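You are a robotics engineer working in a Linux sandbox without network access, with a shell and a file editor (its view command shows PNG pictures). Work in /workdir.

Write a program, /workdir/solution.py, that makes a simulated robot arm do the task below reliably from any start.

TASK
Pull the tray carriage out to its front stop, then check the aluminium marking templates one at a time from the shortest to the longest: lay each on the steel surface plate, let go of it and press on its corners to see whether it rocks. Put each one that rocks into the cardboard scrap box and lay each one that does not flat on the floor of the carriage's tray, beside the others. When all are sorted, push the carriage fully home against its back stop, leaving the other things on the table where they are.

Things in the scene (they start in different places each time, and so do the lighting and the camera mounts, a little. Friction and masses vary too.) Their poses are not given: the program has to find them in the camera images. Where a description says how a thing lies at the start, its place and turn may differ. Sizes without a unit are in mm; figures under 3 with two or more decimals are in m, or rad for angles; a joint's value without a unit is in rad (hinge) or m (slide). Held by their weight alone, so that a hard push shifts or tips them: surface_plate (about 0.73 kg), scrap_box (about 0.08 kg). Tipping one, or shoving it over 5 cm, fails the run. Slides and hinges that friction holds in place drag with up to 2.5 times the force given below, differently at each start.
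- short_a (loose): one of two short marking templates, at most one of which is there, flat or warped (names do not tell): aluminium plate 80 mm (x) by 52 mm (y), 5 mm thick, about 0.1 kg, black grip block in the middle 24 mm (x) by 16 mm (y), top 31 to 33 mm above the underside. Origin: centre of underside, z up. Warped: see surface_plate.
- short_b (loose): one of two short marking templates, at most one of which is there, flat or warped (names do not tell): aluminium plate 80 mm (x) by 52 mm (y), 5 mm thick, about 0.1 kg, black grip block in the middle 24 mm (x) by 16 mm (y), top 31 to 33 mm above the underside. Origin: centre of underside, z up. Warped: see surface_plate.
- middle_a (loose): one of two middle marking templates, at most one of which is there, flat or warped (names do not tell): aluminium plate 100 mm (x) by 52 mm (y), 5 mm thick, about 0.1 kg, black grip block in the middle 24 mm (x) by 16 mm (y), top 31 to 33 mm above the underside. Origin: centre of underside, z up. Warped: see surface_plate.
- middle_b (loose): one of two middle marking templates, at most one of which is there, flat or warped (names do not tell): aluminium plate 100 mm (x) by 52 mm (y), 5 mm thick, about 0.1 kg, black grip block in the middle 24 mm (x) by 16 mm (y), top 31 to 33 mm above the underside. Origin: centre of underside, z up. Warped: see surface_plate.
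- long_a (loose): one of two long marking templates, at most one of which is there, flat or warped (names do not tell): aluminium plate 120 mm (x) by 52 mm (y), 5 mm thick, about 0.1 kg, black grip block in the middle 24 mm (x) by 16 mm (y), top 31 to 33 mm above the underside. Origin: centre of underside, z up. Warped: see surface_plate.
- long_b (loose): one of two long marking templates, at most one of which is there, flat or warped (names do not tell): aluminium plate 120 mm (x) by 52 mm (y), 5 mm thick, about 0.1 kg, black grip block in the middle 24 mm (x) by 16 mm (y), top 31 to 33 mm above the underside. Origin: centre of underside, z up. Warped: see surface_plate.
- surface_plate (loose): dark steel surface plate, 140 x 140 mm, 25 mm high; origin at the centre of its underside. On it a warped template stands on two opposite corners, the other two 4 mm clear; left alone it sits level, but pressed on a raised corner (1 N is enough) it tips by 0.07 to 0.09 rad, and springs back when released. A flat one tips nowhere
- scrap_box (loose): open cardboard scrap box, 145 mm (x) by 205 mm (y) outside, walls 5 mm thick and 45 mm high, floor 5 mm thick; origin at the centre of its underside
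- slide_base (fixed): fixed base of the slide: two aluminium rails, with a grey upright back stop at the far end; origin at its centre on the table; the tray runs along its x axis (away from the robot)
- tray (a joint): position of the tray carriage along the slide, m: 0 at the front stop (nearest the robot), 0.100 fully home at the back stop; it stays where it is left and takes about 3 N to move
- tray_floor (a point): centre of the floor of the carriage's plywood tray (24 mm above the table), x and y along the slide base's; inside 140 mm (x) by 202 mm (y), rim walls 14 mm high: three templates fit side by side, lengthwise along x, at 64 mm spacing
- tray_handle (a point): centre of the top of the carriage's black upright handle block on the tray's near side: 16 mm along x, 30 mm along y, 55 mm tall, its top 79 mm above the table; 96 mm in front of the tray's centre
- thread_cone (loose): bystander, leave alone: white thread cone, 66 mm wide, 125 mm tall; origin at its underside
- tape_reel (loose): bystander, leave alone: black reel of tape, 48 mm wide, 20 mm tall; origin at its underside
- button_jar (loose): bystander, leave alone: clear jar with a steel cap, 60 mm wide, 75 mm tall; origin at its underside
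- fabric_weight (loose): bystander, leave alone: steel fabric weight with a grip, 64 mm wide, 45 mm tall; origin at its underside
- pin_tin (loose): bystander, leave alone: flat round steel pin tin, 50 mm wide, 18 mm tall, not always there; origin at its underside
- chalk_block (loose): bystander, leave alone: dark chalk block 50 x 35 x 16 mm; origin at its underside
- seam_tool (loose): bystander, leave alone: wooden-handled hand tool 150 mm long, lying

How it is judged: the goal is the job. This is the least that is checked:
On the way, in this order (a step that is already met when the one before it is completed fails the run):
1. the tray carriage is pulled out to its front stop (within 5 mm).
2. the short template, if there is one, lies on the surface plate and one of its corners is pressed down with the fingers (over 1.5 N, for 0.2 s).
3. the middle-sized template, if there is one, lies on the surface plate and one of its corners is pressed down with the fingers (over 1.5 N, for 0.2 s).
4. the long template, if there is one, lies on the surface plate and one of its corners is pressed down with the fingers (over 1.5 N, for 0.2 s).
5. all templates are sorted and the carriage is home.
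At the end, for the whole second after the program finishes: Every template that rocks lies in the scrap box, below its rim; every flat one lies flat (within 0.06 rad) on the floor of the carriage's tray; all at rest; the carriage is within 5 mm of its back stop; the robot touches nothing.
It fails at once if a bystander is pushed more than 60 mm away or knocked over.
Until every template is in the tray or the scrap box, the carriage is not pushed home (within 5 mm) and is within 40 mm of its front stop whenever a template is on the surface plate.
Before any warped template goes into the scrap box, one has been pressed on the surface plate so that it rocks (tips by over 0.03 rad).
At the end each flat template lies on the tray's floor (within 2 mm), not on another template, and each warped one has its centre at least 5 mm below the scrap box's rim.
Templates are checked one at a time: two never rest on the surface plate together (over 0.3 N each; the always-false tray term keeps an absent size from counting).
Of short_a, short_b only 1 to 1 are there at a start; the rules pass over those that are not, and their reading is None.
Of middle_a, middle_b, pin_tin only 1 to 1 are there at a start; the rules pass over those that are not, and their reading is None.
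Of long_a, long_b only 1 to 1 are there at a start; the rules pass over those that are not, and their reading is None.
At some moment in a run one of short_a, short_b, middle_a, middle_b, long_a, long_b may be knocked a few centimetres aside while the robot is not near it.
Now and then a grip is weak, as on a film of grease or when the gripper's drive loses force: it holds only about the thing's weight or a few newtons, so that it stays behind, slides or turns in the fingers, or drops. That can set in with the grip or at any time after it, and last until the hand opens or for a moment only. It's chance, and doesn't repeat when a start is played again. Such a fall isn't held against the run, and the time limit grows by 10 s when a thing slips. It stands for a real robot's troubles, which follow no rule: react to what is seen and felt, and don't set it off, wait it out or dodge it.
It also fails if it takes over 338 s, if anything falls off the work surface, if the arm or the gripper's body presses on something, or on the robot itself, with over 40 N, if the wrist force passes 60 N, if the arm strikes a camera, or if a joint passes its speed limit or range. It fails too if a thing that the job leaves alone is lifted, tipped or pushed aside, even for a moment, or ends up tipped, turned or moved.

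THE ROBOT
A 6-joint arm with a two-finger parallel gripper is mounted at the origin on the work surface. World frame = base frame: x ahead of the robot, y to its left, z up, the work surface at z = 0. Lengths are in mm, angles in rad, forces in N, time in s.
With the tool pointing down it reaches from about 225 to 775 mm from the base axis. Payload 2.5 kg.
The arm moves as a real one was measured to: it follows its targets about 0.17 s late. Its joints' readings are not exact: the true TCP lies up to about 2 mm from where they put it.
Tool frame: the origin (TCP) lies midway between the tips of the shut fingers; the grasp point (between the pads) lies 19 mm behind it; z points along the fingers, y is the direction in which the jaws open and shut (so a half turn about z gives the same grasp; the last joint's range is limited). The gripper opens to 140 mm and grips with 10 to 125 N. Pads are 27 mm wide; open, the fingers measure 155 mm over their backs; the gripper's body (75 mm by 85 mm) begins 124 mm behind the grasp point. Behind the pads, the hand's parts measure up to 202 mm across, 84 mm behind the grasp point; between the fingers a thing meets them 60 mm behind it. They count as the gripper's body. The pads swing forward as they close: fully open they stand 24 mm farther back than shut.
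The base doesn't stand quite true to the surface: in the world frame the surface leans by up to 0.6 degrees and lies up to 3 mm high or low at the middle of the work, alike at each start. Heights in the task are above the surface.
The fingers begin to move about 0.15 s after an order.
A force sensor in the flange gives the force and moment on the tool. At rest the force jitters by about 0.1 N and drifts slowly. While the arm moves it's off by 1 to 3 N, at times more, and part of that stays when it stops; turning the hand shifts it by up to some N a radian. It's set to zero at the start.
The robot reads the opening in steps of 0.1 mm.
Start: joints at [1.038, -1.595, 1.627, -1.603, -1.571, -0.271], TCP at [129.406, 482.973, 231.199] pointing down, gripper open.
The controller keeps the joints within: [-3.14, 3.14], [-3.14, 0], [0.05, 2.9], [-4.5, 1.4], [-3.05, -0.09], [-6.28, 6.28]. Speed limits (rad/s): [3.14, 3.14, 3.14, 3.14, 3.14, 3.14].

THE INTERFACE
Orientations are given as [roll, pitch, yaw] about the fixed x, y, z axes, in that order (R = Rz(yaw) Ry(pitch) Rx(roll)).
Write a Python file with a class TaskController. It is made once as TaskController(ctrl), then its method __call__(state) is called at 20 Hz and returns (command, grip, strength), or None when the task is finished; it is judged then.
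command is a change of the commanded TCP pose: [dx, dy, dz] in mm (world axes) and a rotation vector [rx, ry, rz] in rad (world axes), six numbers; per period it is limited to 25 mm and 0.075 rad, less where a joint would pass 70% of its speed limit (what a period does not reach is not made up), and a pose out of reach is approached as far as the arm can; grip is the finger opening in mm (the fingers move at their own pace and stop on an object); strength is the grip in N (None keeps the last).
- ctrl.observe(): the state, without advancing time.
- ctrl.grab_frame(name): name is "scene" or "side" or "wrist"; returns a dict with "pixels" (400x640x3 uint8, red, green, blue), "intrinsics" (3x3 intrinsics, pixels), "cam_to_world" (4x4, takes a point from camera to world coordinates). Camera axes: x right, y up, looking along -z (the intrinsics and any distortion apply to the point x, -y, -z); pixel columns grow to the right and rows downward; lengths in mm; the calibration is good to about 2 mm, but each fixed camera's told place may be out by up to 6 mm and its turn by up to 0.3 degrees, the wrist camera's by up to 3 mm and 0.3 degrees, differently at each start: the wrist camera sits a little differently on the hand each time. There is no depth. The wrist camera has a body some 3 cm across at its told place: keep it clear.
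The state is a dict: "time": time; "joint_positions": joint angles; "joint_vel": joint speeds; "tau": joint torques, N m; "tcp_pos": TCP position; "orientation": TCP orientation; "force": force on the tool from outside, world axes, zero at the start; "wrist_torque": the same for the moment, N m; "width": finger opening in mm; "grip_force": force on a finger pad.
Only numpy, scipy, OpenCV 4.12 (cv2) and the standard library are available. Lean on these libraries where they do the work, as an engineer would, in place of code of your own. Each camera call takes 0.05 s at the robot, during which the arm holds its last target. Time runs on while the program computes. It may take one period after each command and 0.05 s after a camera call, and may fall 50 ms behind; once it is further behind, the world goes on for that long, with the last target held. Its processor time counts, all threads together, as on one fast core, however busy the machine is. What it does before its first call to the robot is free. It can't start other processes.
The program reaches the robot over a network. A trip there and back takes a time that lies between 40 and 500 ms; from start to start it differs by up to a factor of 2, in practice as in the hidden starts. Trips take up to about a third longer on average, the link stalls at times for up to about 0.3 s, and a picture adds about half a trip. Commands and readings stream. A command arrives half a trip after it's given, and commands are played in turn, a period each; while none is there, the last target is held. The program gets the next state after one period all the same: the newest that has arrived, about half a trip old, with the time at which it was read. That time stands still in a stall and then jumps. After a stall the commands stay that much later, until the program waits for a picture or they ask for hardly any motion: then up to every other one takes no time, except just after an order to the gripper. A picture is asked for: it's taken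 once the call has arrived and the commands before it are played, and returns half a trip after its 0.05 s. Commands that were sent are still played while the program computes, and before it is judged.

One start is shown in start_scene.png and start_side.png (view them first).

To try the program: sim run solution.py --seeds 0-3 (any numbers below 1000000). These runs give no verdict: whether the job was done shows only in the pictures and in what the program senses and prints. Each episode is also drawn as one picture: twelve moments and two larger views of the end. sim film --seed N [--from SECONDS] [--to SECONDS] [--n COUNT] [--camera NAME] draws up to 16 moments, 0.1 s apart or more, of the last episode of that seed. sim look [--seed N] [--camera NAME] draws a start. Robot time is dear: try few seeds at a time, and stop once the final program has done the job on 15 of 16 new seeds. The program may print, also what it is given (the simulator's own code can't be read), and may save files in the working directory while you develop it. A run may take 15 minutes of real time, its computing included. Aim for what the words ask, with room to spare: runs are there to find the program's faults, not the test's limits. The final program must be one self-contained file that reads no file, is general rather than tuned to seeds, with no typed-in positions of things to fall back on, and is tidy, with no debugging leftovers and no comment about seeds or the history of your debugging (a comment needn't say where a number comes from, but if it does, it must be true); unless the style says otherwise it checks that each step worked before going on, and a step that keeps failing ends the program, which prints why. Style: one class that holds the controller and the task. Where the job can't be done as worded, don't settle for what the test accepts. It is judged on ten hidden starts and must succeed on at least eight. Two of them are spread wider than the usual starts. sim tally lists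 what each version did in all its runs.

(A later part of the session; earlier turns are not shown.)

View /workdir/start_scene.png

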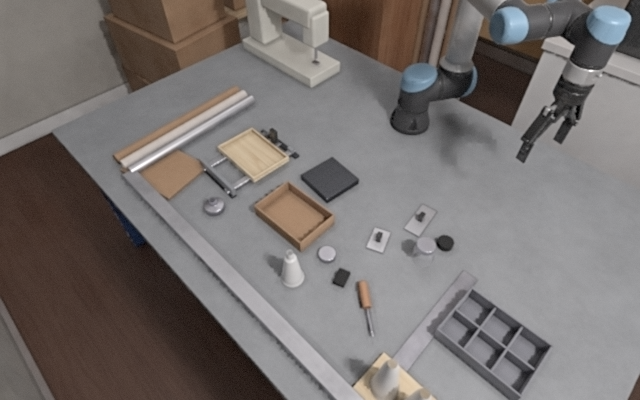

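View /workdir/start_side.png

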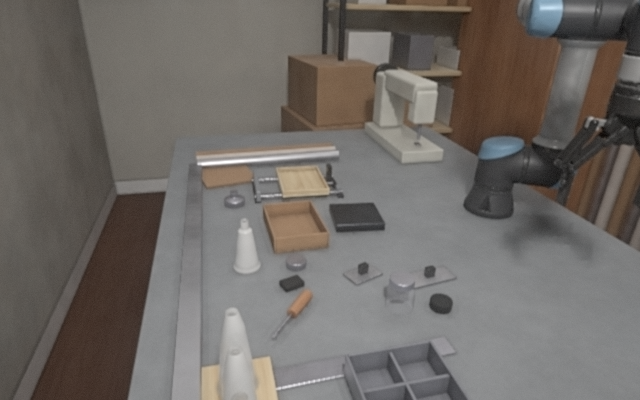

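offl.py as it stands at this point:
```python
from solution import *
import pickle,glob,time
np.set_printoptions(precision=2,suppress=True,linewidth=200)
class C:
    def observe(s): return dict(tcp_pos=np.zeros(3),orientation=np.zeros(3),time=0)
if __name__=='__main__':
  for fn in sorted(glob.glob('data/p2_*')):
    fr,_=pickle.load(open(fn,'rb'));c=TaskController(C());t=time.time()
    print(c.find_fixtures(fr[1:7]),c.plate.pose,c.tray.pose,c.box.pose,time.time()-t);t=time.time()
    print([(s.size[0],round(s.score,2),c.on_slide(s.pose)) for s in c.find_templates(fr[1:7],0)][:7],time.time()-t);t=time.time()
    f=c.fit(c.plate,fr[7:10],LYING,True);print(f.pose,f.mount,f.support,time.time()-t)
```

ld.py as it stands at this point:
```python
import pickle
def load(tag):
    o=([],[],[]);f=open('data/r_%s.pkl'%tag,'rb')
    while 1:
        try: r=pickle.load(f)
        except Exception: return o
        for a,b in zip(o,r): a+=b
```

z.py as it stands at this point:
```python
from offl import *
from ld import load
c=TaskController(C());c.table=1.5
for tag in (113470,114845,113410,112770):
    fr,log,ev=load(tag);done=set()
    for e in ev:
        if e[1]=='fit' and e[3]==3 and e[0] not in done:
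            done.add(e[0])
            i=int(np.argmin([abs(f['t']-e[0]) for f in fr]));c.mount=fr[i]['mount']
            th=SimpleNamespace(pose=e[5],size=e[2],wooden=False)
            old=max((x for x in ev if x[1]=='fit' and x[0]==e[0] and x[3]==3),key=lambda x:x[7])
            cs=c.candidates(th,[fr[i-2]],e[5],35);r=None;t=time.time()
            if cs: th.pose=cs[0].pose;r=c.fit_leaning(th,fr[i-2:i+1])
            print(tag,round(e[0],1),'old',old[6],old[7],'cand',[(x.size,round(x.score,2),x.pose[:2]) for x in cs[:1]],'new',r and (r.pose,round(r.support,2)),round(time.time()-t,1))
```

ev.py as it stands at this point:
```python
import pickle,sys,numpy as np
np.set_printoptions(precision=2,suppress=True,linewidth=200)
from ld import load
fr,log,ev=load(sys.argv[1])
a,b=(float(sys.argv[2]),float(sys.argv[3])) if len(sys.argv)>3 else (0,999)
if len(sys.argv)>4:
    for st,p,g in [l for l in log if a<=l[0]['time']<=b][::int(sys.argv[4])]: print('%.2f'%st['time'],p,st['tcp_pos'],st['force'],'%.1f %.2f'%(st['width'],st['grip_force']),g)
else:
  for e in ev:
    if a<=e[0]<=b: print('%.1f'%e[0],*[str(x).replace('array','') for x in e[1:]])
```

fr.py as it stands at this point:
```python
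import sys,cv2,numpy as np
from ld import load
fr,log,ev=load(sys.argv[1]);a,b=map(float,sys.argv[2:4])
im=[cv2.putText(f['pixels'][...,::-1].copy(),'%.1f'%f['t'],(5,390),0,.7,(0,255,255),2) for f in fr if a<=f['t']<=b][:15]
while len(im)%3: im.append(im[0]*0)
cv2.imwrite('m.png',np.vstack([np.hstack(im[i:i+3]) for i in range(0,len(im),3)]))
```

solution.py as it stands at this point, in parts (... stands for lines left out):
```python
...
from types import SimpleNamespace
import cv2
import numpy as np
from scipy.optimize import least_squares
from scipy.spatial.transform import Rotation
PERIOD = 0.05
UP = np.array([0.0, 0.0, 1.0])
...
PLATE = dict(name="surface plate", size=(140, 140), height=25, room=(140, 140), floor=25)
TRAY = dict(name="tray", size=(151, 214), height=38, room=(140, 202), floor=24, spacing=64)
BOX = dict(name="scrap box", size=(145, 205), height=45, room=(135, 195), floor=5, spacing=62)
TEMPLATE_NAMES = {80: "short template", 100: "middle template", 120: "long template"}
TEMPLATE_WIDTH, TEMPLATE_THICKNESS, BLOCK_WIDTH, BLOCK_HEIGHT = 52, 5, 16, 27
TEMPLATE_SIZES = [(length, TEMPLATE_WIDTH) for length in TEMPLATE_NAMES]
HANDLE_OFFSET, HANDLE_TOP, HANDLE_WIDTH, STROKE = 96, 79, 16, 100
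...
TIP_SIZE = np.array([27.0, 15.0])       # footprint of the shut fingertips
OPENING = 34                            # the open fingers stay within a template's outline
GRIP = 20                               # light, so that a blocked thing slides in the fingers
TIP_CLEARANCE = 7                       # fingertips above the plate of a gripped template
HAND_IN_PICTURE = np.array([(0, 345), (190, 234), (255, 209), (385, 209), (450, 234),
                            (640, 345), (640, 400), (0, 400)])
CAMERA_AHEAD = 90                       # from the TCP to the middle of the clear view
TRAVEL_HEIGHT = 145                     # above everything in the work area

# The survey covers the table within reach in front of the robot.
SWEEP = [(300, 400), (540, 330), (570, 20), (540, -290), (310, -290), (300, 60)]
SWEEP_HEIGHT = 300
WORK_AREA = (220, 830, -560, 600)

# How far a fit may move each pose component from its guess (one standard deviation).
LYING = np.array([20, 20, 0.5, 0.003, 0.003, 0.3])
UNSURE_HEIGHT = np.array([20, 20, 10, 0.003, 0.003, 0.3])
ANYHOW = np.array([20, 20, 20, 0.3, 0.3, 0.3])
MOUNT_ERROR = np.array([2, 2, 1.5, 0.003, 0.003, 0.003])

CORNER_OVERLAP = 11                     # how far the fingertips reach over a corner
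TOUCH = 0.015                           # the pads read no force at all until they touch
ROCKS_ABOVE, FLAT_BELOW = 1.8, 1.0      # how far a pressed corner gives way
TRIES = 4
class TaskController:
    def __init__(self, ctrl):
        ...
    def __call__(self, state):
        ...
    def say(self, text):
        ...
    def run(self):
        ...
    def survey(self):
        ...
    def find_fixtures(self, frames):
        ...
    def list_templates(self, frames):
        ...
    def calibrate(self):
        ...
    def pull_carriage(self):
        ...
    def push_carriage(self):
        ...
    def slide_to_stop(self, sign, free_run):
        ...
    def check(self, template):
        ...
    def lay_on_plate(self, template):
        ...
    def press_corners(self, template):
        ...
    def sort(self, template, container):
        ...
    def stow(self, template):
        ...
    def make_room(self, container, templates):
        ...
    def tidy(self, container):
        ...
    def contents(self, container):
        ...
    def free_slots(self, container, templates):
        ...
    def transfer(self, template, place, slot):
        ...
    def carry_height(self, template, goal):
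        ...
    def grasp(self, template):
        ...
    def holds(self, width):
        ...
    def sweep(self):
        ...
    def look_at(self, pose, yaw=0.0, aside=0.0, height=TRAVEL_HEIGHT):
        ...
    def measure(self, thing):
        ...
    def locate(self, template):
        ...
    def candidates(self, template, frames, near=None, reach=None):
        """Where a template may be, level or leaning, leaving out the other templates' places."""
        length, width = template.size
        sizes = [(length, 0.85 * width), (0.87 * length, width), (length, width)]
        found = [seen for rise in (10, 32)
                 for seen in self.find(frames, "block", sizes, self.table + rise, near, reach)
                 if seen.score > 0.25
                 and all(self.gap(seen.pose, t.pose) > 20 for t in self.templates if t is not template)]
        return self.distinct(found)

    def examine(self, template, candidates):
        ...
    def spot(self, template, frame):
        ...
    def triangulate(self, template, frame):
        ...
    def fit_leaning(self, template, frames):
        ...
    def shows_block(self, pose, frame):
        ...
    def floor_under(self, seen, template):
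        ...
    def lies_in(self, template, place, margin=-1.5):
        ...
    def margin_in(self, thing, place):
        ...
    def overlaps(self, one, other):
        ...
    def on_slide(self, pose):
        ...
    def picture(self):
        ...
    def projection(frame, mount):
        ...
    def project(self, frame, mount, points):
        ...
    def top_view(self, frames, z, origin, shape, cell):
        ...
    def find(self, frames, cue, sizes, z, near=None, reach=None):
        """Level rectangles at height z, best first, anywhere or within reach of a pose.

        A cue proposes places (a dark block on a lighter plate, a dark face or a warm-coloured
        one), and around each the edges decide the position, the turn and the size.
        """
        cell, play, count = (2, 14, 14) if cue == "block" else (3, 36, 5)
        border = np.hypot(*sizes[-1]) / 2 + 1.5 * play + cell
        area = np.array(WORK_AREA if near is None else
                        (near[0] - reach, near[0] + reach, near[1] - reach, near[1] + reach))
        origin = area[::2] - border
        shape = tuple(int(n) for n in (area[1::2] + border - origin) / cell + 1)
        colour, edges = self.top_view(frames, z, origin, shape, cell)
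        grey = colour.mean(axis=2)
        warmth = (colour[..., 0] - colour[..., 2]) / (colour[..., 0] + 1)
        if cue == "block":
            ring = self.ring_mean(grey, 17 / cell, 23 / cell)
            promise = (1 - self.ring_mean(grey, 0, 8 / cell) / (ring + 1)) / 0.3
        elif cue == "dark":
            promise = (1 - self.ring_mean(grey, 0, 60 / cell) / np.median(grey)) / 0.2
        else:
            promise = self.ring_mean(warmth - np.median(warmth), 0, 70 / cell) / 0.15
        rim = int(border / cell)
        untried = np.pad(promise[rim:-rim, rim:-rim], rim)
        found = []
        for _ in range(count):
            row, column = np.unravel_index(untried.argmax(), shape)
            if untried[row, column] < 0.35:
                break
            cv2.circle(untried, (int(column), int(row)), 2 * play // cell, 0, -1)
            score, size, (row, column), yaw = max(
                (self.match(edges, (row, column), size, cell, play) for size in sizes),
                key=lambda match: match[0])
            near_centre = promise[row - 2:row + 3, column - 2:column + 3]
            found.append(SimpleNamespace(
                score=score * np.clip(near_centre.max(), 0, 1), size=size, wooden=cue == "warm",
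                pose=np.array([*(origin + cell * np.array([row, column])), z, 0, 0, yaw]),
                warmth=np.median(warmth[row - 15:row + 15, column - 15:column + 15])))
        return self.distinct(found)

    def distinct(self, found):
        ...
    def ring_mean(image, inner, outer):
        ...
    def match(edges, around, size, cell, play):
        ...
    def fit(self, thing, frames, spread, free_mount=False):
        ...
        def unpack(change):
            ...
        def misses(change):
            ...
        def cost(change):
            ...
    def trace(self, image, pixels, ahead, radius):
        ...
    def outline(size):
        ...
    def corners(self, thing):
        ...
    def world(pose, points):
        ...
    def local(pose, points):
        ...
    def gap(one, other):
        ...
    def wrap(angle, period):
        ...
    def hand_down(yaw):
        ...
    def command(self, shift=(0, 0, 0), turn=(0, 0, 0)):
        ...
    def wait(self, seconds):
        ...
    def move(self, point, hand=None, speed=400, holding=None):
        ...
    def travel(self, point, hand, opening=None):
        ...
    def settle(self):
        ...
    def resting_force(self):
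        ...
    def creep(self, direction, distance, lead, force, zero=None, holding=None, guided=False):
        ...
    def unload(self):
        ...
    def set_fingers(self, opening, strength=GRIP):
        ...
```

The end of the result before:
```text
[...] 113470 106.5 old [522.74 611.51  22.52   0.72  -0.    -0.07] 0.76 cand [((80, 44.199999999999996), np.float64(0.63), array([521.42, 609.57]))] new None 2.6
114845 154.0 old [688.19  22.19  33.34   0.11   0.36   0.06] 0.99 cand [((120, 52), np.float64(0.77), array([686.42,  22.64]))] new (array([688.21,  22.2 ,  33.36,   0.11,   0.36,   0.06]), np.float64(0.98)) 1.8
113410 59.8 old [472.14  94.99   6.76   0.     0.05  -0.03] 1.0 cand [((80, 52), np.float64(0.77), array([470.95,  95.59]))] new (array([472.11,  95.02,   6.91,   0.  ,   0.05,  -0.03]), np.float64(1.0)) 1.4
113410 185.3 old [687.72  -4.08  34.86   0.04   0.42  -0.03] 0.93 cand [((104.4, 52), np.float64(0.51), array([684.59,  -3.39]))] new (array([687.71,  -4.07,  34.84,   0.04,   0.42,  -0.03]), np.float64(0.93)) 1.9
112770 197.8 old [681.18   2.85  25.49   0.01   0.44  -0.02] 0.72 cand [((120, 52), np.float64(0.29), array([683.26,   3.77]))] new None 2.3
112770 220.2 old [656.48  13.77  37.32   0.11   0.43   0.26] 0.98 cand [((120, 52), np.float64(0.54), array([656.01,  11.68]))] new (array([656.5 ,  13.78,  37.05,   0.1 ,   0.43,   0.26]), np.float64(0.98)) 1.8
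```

```bash
cd /workdir; cat > z2.py <<'E'
from offl import *
from ld import load
c=TaskController(C());c.table=1.9
fr,log,ev=load(112770)
for t in (192.2,193.7,195.2):
    f=min(fr,key=lambda f:abs(f['t']-t));c.mount=f['mount']
    for z in (12,34):
        col,ed=c.top_view([f],z,np.array([520,-140]),(150,150),2)
        g=col.mean(2);pr=(1-c.ring_mean(g,0,4)/(c.ring_mean(g,8.5,11.5)+1))/.3
        print(t,z,'promise x650..690',pr[65:86:2,72])
        for size in ((120,52),(112,52),(104,52)):
            s,_,ce,y=c.match(ed,(72,72),size,2,14);print('   ',size,round(s,2),520+2*ce[0],-140+2*ce[1],round(y,2))
E
python3 z2.py
```

```text
192.2 12 promise x650..690 [0.43 0.68 0.88 1.   0.96 1.12 1.27 1.36 1.38 1.07 0.53]
    (120, 52) 0.27 660 2 0.1
    (112, 52) 0.47 660 6 -0.05
    (104, 52) 0.39 660 6 -0.05
192.2 34 promise x650..690 [0.6  0.82 0.99 0.99 1.15 1.27 1.33 1.32 0.92 0.39 0.01]
    (120, 52) 0.32 650 4 0.0
    (112, 52) 0.33 652 4 0.0
    (104, 52) 0.56 656 4 0.0
193.7 12 promise x650..690 [0.51 0.77 0.95 0.97 1.12 1.31 1.43 1.45 1.18 0.65 0.09]
    (120, 52) 0.28 672 -2 -1.57
    (112, 52) 0.41 660 4 0.0
    (104, 52) 0.31 660 4 0.0
193.7 34 promise x650..690 [ 0.64  0.86  0.96  1.07  1.26  1.38  1.42  1.22  0.74  0.18 -0.17]
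    (120, 52) 0.33 650 6 0.0
    (112, 52) 0.35 660 6 0.0
    (104, 52) 0.5 656 6 0.0
195.2 12 promise x650..690 [ 0.63  0.81  0.93  1.13  1.29  1.32  1.33  1.    0.49  0.02 -0.25]
    (120, 52) 0.47 654 2 0.05
    (112, 52) 0.24 660 2 0.0
    (104, 52) 0.3 664 2 0.0
195.2 34 promise x650..690 [ 0.59  0.79  0.96  1.18  1.32  1.34  1.31  0.92  0.39 -0.08 -0.26]
    (120, 52) 0.29 656 2 -0.05
    (112, 52) 0.55 656 4 0.0
    (104, 52) 0.32 658 4 0.0
```

```bash
cd /workdir; python3 - <<'E'
s=open('solution.py').read()
def rep(a,b):
    global s
    assert s.count(a)==1,(a,s.count(a));s=s.replace(a,b)
rep("        sizes = [(length, 0.85 * width), (0.87 * length, width), (length, width)]\n","        sizes = [(length * k, width) for k in (1, 0.94, 0.88)] + [(length, width * 0.88)]\n")
rep('''for seen in self.find(frames, "block", sizes, self.table + rise, near, reach)''','''for seen in self.find(frames, "leaning", sizes, self.table + rise, near, reach)''')
rep('''        cell, play, count = (2, 14, 14) if cue == "block" else (3, 36, 5)
        border = np.hypot(*sizes[-1]) / 2''','''        cell, play, count = SEARCHES[cue]
        border = np.hypot(*max(sizes)) / 2''')
rep('''        if cue == "block":''','''        if cue in ("block", "leaning"):''')
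rep('''# How far a fit may''','''# For each cue: the size of a search cell, the play round a proposed place, the places tried.
SEARCHES = dict(block=(2, 14, 14), leaning=(2, 20, 10), dark=(3, 36, 5), warm=(3, 36, 5))

# How far a fit may''')
rep("promise[row - 2:row + 3, column - 2:column + 3]","promise[row - 3:row + 4, column - 3:column + 4]")
open('solution.py','w').write(s)
E
python3 z.py; cat solution.py devtail.py > dev.py; sim run dev.py --seeds 5,19,27,29
```

```text
113470 60.1 old [460.72 116.05  15.08   0.6    0.37   0.41] 0.72 cand [((70.4, 52), np.float64(0.41), array([458.83, 125.78]))] new None 2.7
113470 71.7 old [461.46 116.64  16.25   0.67   0.35   0.46] 0.65 cand [((70.4, 52), np.float64(0.45), array([459.6 , 122.93]))] new None 2.3
113470 89.8 old [523.55 597.69  42.31   0.02   0.11  -0.01] 0.73 cand [((80, 45.76), np.float64(0.39), array([526.88, 610.88]))] new None 2.5
113470 106.5 old [522.74 611.51  22.52   0.72  -0.    -0.07] 0.76 cand [((80, 45.76), np.float64(0.43), array([526.42, 610.57]))] new None 2.2
114845 154.0 old [688.19  22.19  33.34   0.11   0.36   0.06] 0.99 cand [((112.8, 52), np.float64(0.86), array([685.42,  21.64]))] new (array([688.2 ,  22.2 ,  33.35,   0.1 ,   0.36,   0.06]), np.float64(0.99)) 1.2
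113410 59.8 old [472.14  94.99   6.76   0.     0.05  -0.03] 1.0 cand [((80, 52), np.float64(0.76), array([471.95,  94.59]))] new (array([472.1 ,  95.01,   6.71,   0.01,   0.05,  -0.03]), np.float64(1.0)) 1.3
113410 185.3 old [687.72  -4.08  34.86   0.04   0.42  -0.03] 0.93 cand [((112.8, 52), np.float64(0.6), array([685.59,  -4.39]))] new (array([687.72,  -4.1 ,  34.88,   0.04,   0.42,  -0.03]), np.float64(0.94)) 1.8
112770 197.8 old [681.18   2.85  25.49   0.01   0.44  -0.02] 0.72 cand [((112.8, 52), np.float64(0.56), array([656.26,   4.77]))] new (array([659.28,   3.31,  35.01,   0.03,   0.46,  -0.02]), np.float64(0.93)) 2.2
112770 220.2 old [656.48  13.77  37.32   0.11   0.43   0.26] 0.98 cand [((112.8, 52), np.float64(0.58), array([655.01,  12.68]))] new (array([656.5 ,  13.77,  37.14,   0.11,   0.43,   0.26]), np.float64(0.98)) 1.8
seed 5: ran (205.59 s, 1.33 s of it while the program computed)
  peaks (forces smoothed over 0.04 s; joint_speed as a share of its limit): {'wrist_N': 29.96, 'joint_speed': 0.46}
  printed:
    tag 112172
    [  10.7] Found: short template, middle template, long template
    [  33.8] The carriage is at its front stop.
    [  68.3] The corners of the short template give [0.7 3.5 0.7 3.4] mm.
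    [  84.5] The short template lies in the scrap box.
    [ 118.1] The corners of the middle template give [0.7 3.6 0.7 3.6] mm.
    [ 134.9] The middle template lies in the scrap box.
    [ 168.9] The corners of the long template give [0.7 3.8 0.7 3.7] mm.
    [ 185.7] The long template lies in the scrap box.
    [ 204.1] All templates are sorted and the carriage is home.
seed 19: ran (208.49 s, 1.34 s of it while the program computed)
  peaks (forces smoothed over 0.04 s; joint_speed as a share of its limit): {'wrist_N': 33.97, 'joint_speed': 0.46}
  printed:
    tag 114404
    [  11.3] Found: short template, middle template, long template
    [  35.5] The carriage is at its front stop.
    [  70.7] The corners of the short template give [0.2 0.1 0.1 0.2] mm.
    [  87.6] The short template lies in the tray.
    [ 123.2] The corners of the middle template give [0.2 0.1 0.2 0.2] mm.
    [ 140.1] The middle template lies in the tray.
    [ 172.9] The corners of the long template give [0.8 3.7 0.7 3.6] mm.
    [ 189.9] The long template lies in the scrap box.
    [ 207.0] All templates are sorted and the carriage is home.
seed 27: ran (223.56 s, 1.38 s of it while the program computed)
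  peaks (forces smoothed over 0.04 s; joint_speed as a share of its limit): {'wrist_N': 31.93, 'joint_speed': 0.46}
  printed:
    tag 113410
    [  11.5] Found: short template, middle template, long template
    [  40.1] The carriage is at its front stop.
    [  76.9] The corners of the short template give [0.2 0.2 0.1 0.1] mm.
    [  95.3] The short template lies in the tray.
    [ 131.3] The corners of the middle template give [0.7 3.6 0.7 3.5] mm.
    [ 148.7] The middle template lies in the scrap box.
    [ 185.6] The corners of the long template give [0.2 0.2 0.1 0.2] mm.
    [ 202.9] The long template lies in the tray.
    [ 222.0] All templates are sorted and the carriage is home.
seed 29: stopped at 15.07 s: the force at the wrist passed 60 N (15.07 s, 0.45 s of it while the program computed)
  peaks (forces smoothed over 0.04 s; joint_speed as a share of its limit): {'wrist_N': 62.04, 'joint_speed': 0.32}
  printed:
    tag 114437
    [  11.2] Found: short template, middle template, long template
seed 5 drawn, picture: /workdir/pics/film_31_5.png
seed 19 drawn, picture: /workdir/pics/film_31_19.png
seed 27 drawn, picture: /workdir/pics/film_31_27.png
seed 29 drawn, picture: /workdir/pics/film_31_29.png
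4 run
```

```bash
cd /workdir; python3 ev.py 114437;python3 ev.py 114437 13 16 2 | cut -c1-120; python3 fr.py 114437 0 15; sim film --seed 29 --from 14 --to 15.1 --n 4 --camera wrist
```

View /workdir/m.png

View /workdir/pics/film_31_29.png

```text
11.2 find dark [(140, 0.38, ([562.01, 592.01,  -1.47])), (140, 0.22, ([439.01,  94.01,  -0.05])), (140, 0.06, ([589.01,  16.01,  -0.31]))]
11.2 find warm [(145, 0.84, ([568.45, -88.55,   0.  ])), (145, 0.8, ([ 436.45, -352.55,    0.  ])), (145, 0.08, ([ 736.45, -376.55,   -0.21]))]
11.2 find block [(120, 0.85, ([541.61, 297.61,   0.1 ])), (80, 0.84, ([677.61, 235.61,  -0.05])), (100, 0.73, ([389.61, 341.61,   0.21])), (80, 0.37, ([417.61, 423.61,  -1.52])), (100, 0.37, ([683.61, 309.61,  -1.36])), (80, 0.26, ([ 795.61, -176.39,   -1.47]))]
13.05 [448.05 360.61 212.42] [400.23 259.5  242.71] [ 0.48 -5.37 -0.45] 0.0 0.00 0
13.14 [464.83 394.69 202.49] [415.53 290.62 233.77] [ 0.15 -5.02 -0.57] 0.0 0.00 0
13.24 [481.1  427.73 192.86] [432.44 325.11 223.83] [-0.67 -5.59  0.1 ] 0.0 0.00 0
13.35 [496.6  459.19 183.7 ] [450.72 362.5  213.04] [-0.95 -6.14 -0.06] 0.0 0.00 0
13.45 [511.06 488.55 175.14] [467.31 396.46 203.17] [ 0.91 -6.95  1.21] 0.0 0.00 0
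13.55 [524.22 515.29 167.35] [483.35 429.33 193.57] [-1.04 -4.09  0.69] 0.0 0.00 0
13.64 [535.84 538.88 160.48] [497.37 458.07 185.15] [ 0.64 -4.91 -0.82] 0.0 0.00 0
13.75 [545.65 558.8  154.68] [512.76 489.71 175.83] [ 0.42 -6.12 -0.12] 0.0 0.00 0
13.84 [553.39 574.51 150.1 ] [524.58 514.03 168.62] [ 0.33 -5.72  0.39] 0.0 0.00 0
13.95 [558.81 585.51 146.89] [536.83 539.3  161.08] [ 0.98 -4.28  0.33] 0.0 0.00 0
14.04 [561.64 591.26 145.22] [545.51 557.24 155.66] [ 1.29 -4.23 -0.37] 0.0 0.00 0
14.15 [562.01 592.01 143.37] [553.43 573.81 150.55] [ 1.25 -4.73 -0.92] 0.0 0.00 0
14.24 [562.01 592.01 131.78] [557.98 583.41 147.49] [ 1.02 -4.47 -0.1 ] 0.0 0.00 0
14.35 [562.01 592.01 112.35] [560.77 589.33 145.16] [ 0.24 -4.67  0.8 ] 0.0 0.00 0
14.45 [562.01 592.01  89.  ] [561.79 591.3  139.71] [ 0.13 -4.75  1.27] 0.0 0.00 0
14.54 [562.01 592.01  65.65] [562.21 591.98 128.57] [ 0.58 -4.64  0.77] 0.0 0.00 0
14.65 [562.01 592.01  46.22] [562.41 592.27 108.46] [-0.3  -4.49  0.83] 0.0 0.00 0
14.75 [562.01 592.01  34.63] [562.42 592.32  86.38] [ 0.72 -4.57  0.57] 0.0 0.00 0
14.84 [562.01 592.01  33.  ] [562.31 592.23  66.42] [ 0.49 -5.08  0.7 ] 0.0 0.00 0
14.94 [562.01 592.01  33.  ] [562.06 592.06  48.56] [-0.52 -5.16 -0.67] 0.0 0.00 0
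picture: /workdir/pics/part_2_29.png
```

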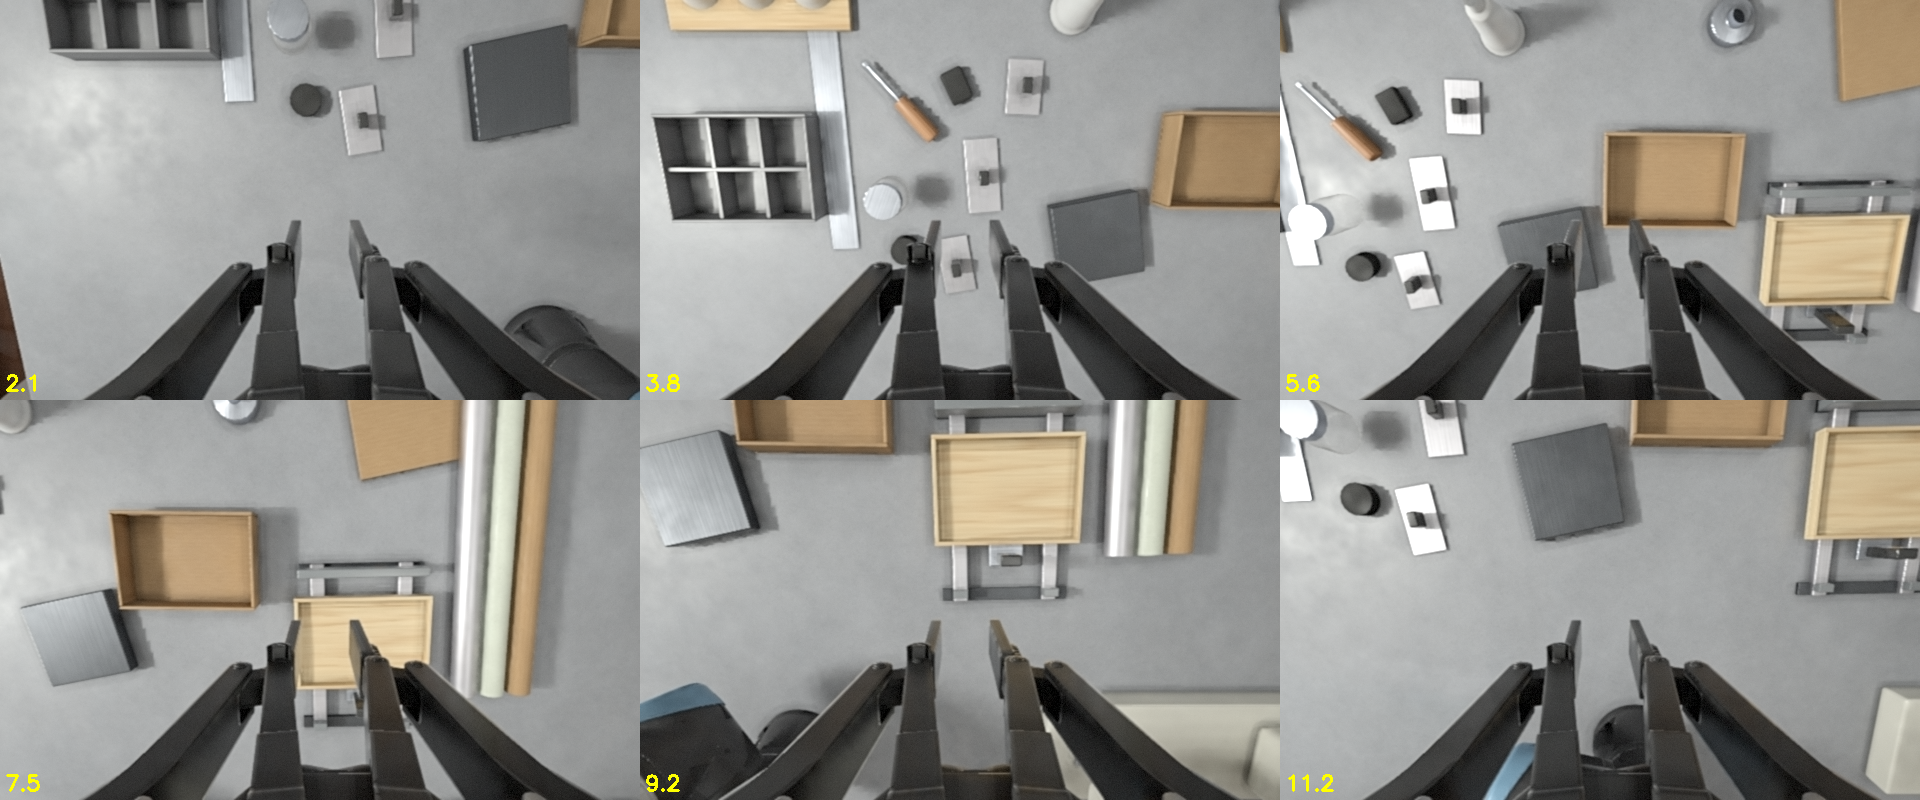

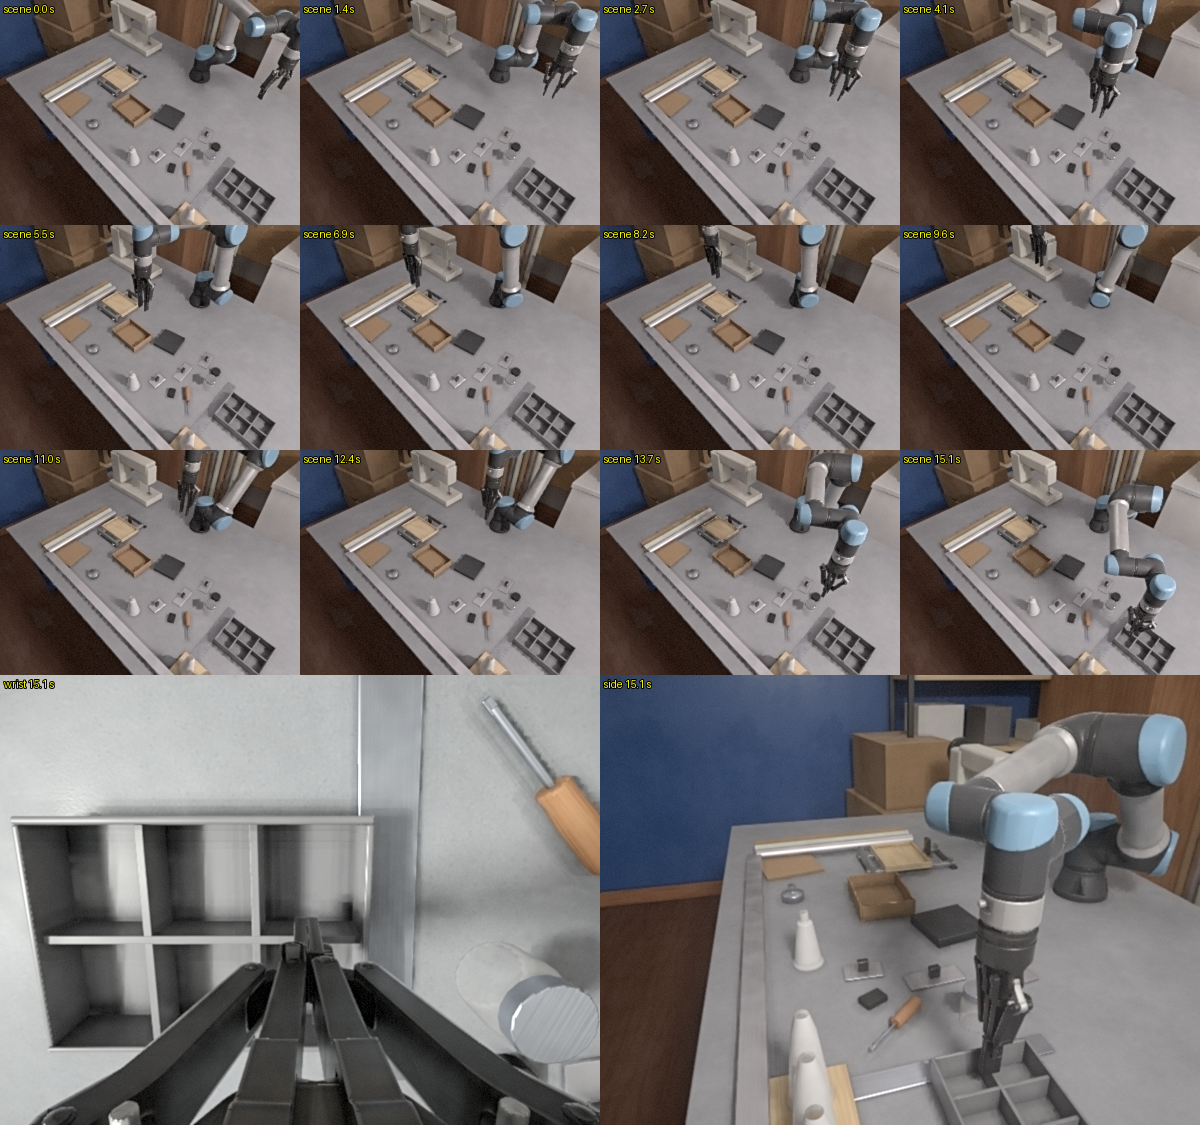

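```bash
cd /workdir; cat > z3.py <<'E'
from offl import *
from ld import load
import re
sets=[(fn[5:],load(fn[7:-4])[0][:6]) for fn in sorted(glob.glob('data/r_*'))]+[(fn[5:],pickle.load(open(fn,'rb'))[0][1:7]) for fn in sorted(glob.glob('data/p2_*'))]
for n,fr in sets:
    c=TaskController(C());t=time.time()
    d=c.find(fr,'dark',[(140,140)],25);w=c.find(fr,'warm',[(145,205)],42);b=c.find(fr,'block',TEMPLATE_SIZES,5)
    print(n,'dark',[(round(float(x.score),2),*map(int,x.pose[:2])) for x in d[:2]],'warm',[(round(float(x.score),2),round(float(x.warmth),2)) for x in w[:3]],'blk',[(x.size[0],round(float(x.score),2)) for x in b[:5]],round(time.time()-t,1))
fr=load(114437)[0][:6]
col,ed=c.top_view(fr,25,np.array([220,-560]),(210,420),3)
cv2.imwrite('m.png',cv2.resize(np.vstack([col[...,::-1],np.abs(ed)[...,None].repeat(3,2)*255]),None,fx=2.5,fy=2.5))
E
python3 z3.py
```

View /workdir/m.png

```text
r_111553.pkl dark [(0.68, 481, 46), (0.34, 562, 592)] warm [(0.82, 0.38), (0.8, 0.29), (0.12, 0.39)] blk [(120, 0.83), (100, 0.79), (80, 0.77), (80, 0.34), (80, 0.25)] 1.0
r_111795.pkl dark [(0.65, 484, 46), (0.39, 484, 616)] warm [(0.87, 0.27), (0.84, 0.36), (0.1, 0.36)] blk [(120, 0.78), (100, 0.75), (80, 0.58), (80, 0.26), (80, 0.25)] 0.8
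r_112172.pkl dark [(0.65, 427, -31), (0.41, 562, 598)] warm [(0.88, 0.29), (0.83, 0.37), (0.14, 0.37)] blk [(100, 0.74), (80, 0.69), (120, 0.63), (80, 0.29), (80, 0.28)] 0.9
r_112199.pkl dark [(0.59, 409, 118), (0.38, 490, 604)] warm [(0.88, 0.26), (0.78, 0.35), (0.12, 0.35)] blk [(80, 0.75), (120, 0.73), (100, 0.66), (80, 0.32), (80, 0.23)] 0.8
r_112281.pkl dark [(0.61, 415, -73), (0.27, 487, 565)] warm [(0.8, 0.28), (0.75, 0.35), (0.18, 0.35)] blk [(100, 0.63), (120, 0.61), (80, 0.56), (100, 0.17), (120, 0.15)] 1.0
r_112770.pkl dark [(0.66, 445, -46), (0.32, 559, 586)] warm [(0.8, 0.34), (0.77, 0.27), (0.16, 0.34)] blk [(80, 0.82), (100, 0.78), (120, 0.68), (80, 0.3), (80, 0.23)] 0.9
r_113150.pkl dark [(0.64, 481, -25), (0.4, 559, 565)] warm [(0.85, 0.28), (0.76, 0.35), (0.12, 0.33)] blk [(100, 0.82), (120, 0.81), (80, 0.79), (120, 0.34), (100, 0.23)] 0.8
r_113394.pkl dark [(0.76, 415, -46), (0.34, 559, 586)] warm [(0.83, 0.3), (0.76, 0.34), (0.08, 0.35)] blk [(100, 0.66), (80, 0.65), (100, 0.64), (80, 0.39), (80, 0.3)] 0.8
r_113410.pkl dark [(0.44, 466, 61), (0.43, 469, -232)] warm [(0.85, 0.26), (0.79, 0.36), (0.11, 0.36)] blk [(120, 0.86), (100, 0.81), (80, 0.78), (80, 0.36), (80, 0.35)] 0.8
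r_113470.pkl dark [(0.58, 487, -10), (0.34, 559, 580)] warm [(0.85, 0.27), (0.74, 0.36), (0.15, 0.37)] blk [(120, 0.74), (80, 0.65), (120, 0.42), (80, 0.36), (80, 0.31)] 0.8
r_114404.pkl dark [(0.61, 427, 40), (0.41, 562, 592)] warm [(0.84, 0.27), (0.81, 0.34), (0.13, 0.34)] blk [(100, 0.76), (80, 0.69), (120, 0.6), (80, 0.48), (80, 0.19)] 0.8
r_114437.pkl dark [(0.38, 562, 592), (0.22, 439, 94)] warm [(0.84, 0.37), (0.8, 0.29), (0.08, 0.37)] blk [(120, 0.85), (80, 0.84), (100, 0.73), (80, 0.37), (100, 0.37)] 0.8
r_114845.pkl dark [(0.69, 448, 49), (0.35, 556, 601)] warm [(0.81, 0.37), (0.78, 0.25), (0.15, 0.37)] blk [(80, 0.74), (120, 0.71), (80, 0.33), (80, 0.27), (80, 0.17)] 0.7
p2_111012.pkl dark [(0.57, 412, 70), (0.42, 556, 562)] warm [(0.9, 0.26), (0.79, 0.36), (0.09, 0.36)] blk [(120, 0.71), (100, 0.69), (80, 0.61), (80, 0.35), (80, 0.3)] 0.9
p2_111853.pkl dark [(0.66, 430, -22), (0.3, 559, 595)] warm [(0.81, 0.28), (0.79, 0.37), (0.09, 0.37)] blk [(100, 0.77), (80, 0.75), (120, 0.63), (80, 0.42), (80, 0.29)] 0.9
p2_112199.pkl dark [(0.61, 409, 118), (0.34, 496, 565)] warm [(0.92, 0.26), (0.78, 0.34), (0.11, 0.35)] blk [(100, 0.73), (80, 0.72), (120, 0.69), (80, 0.33), (120, 0.21)] 0.8
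p2_112281.pkl dark [(0.64, 418, -70), (0.28, 553, 595)] warm [(0.8, 0.28), (0.75, 0.35), (0.11, 0.35)] blk [(100, 0.72), (120, 0.61), (80, 0.54), (80, 0.29), (100, 0.14)] 0.8
p2_113959.pkl dark [(0.62, 424, 73), (0.49, 547, 598)] warm [(0.83, 0.29), (0.81, 0.36), (0.08, 0.35)] blk [(100, 0.7), (80, 0.68), (120, 0.59), (80, 0.25), (80, 0.21)] 0.8
p2_114845.pkl dark [(0.69, 448, 49), (0.34, 562, 619)] warm [(0.81, 0.25), (0.79, 0.37), (0.1, 0.37)] blk [(120, 0.77), (80, 0.64), (80, 0.28), (80, 0.28), (80, 0.23)] 0.7
[ WARN:0@18.419] global loadsave.cpp:1063 imwrite_ Unsupported depth image for selected encoder is fallbacked to CV_8U.
```

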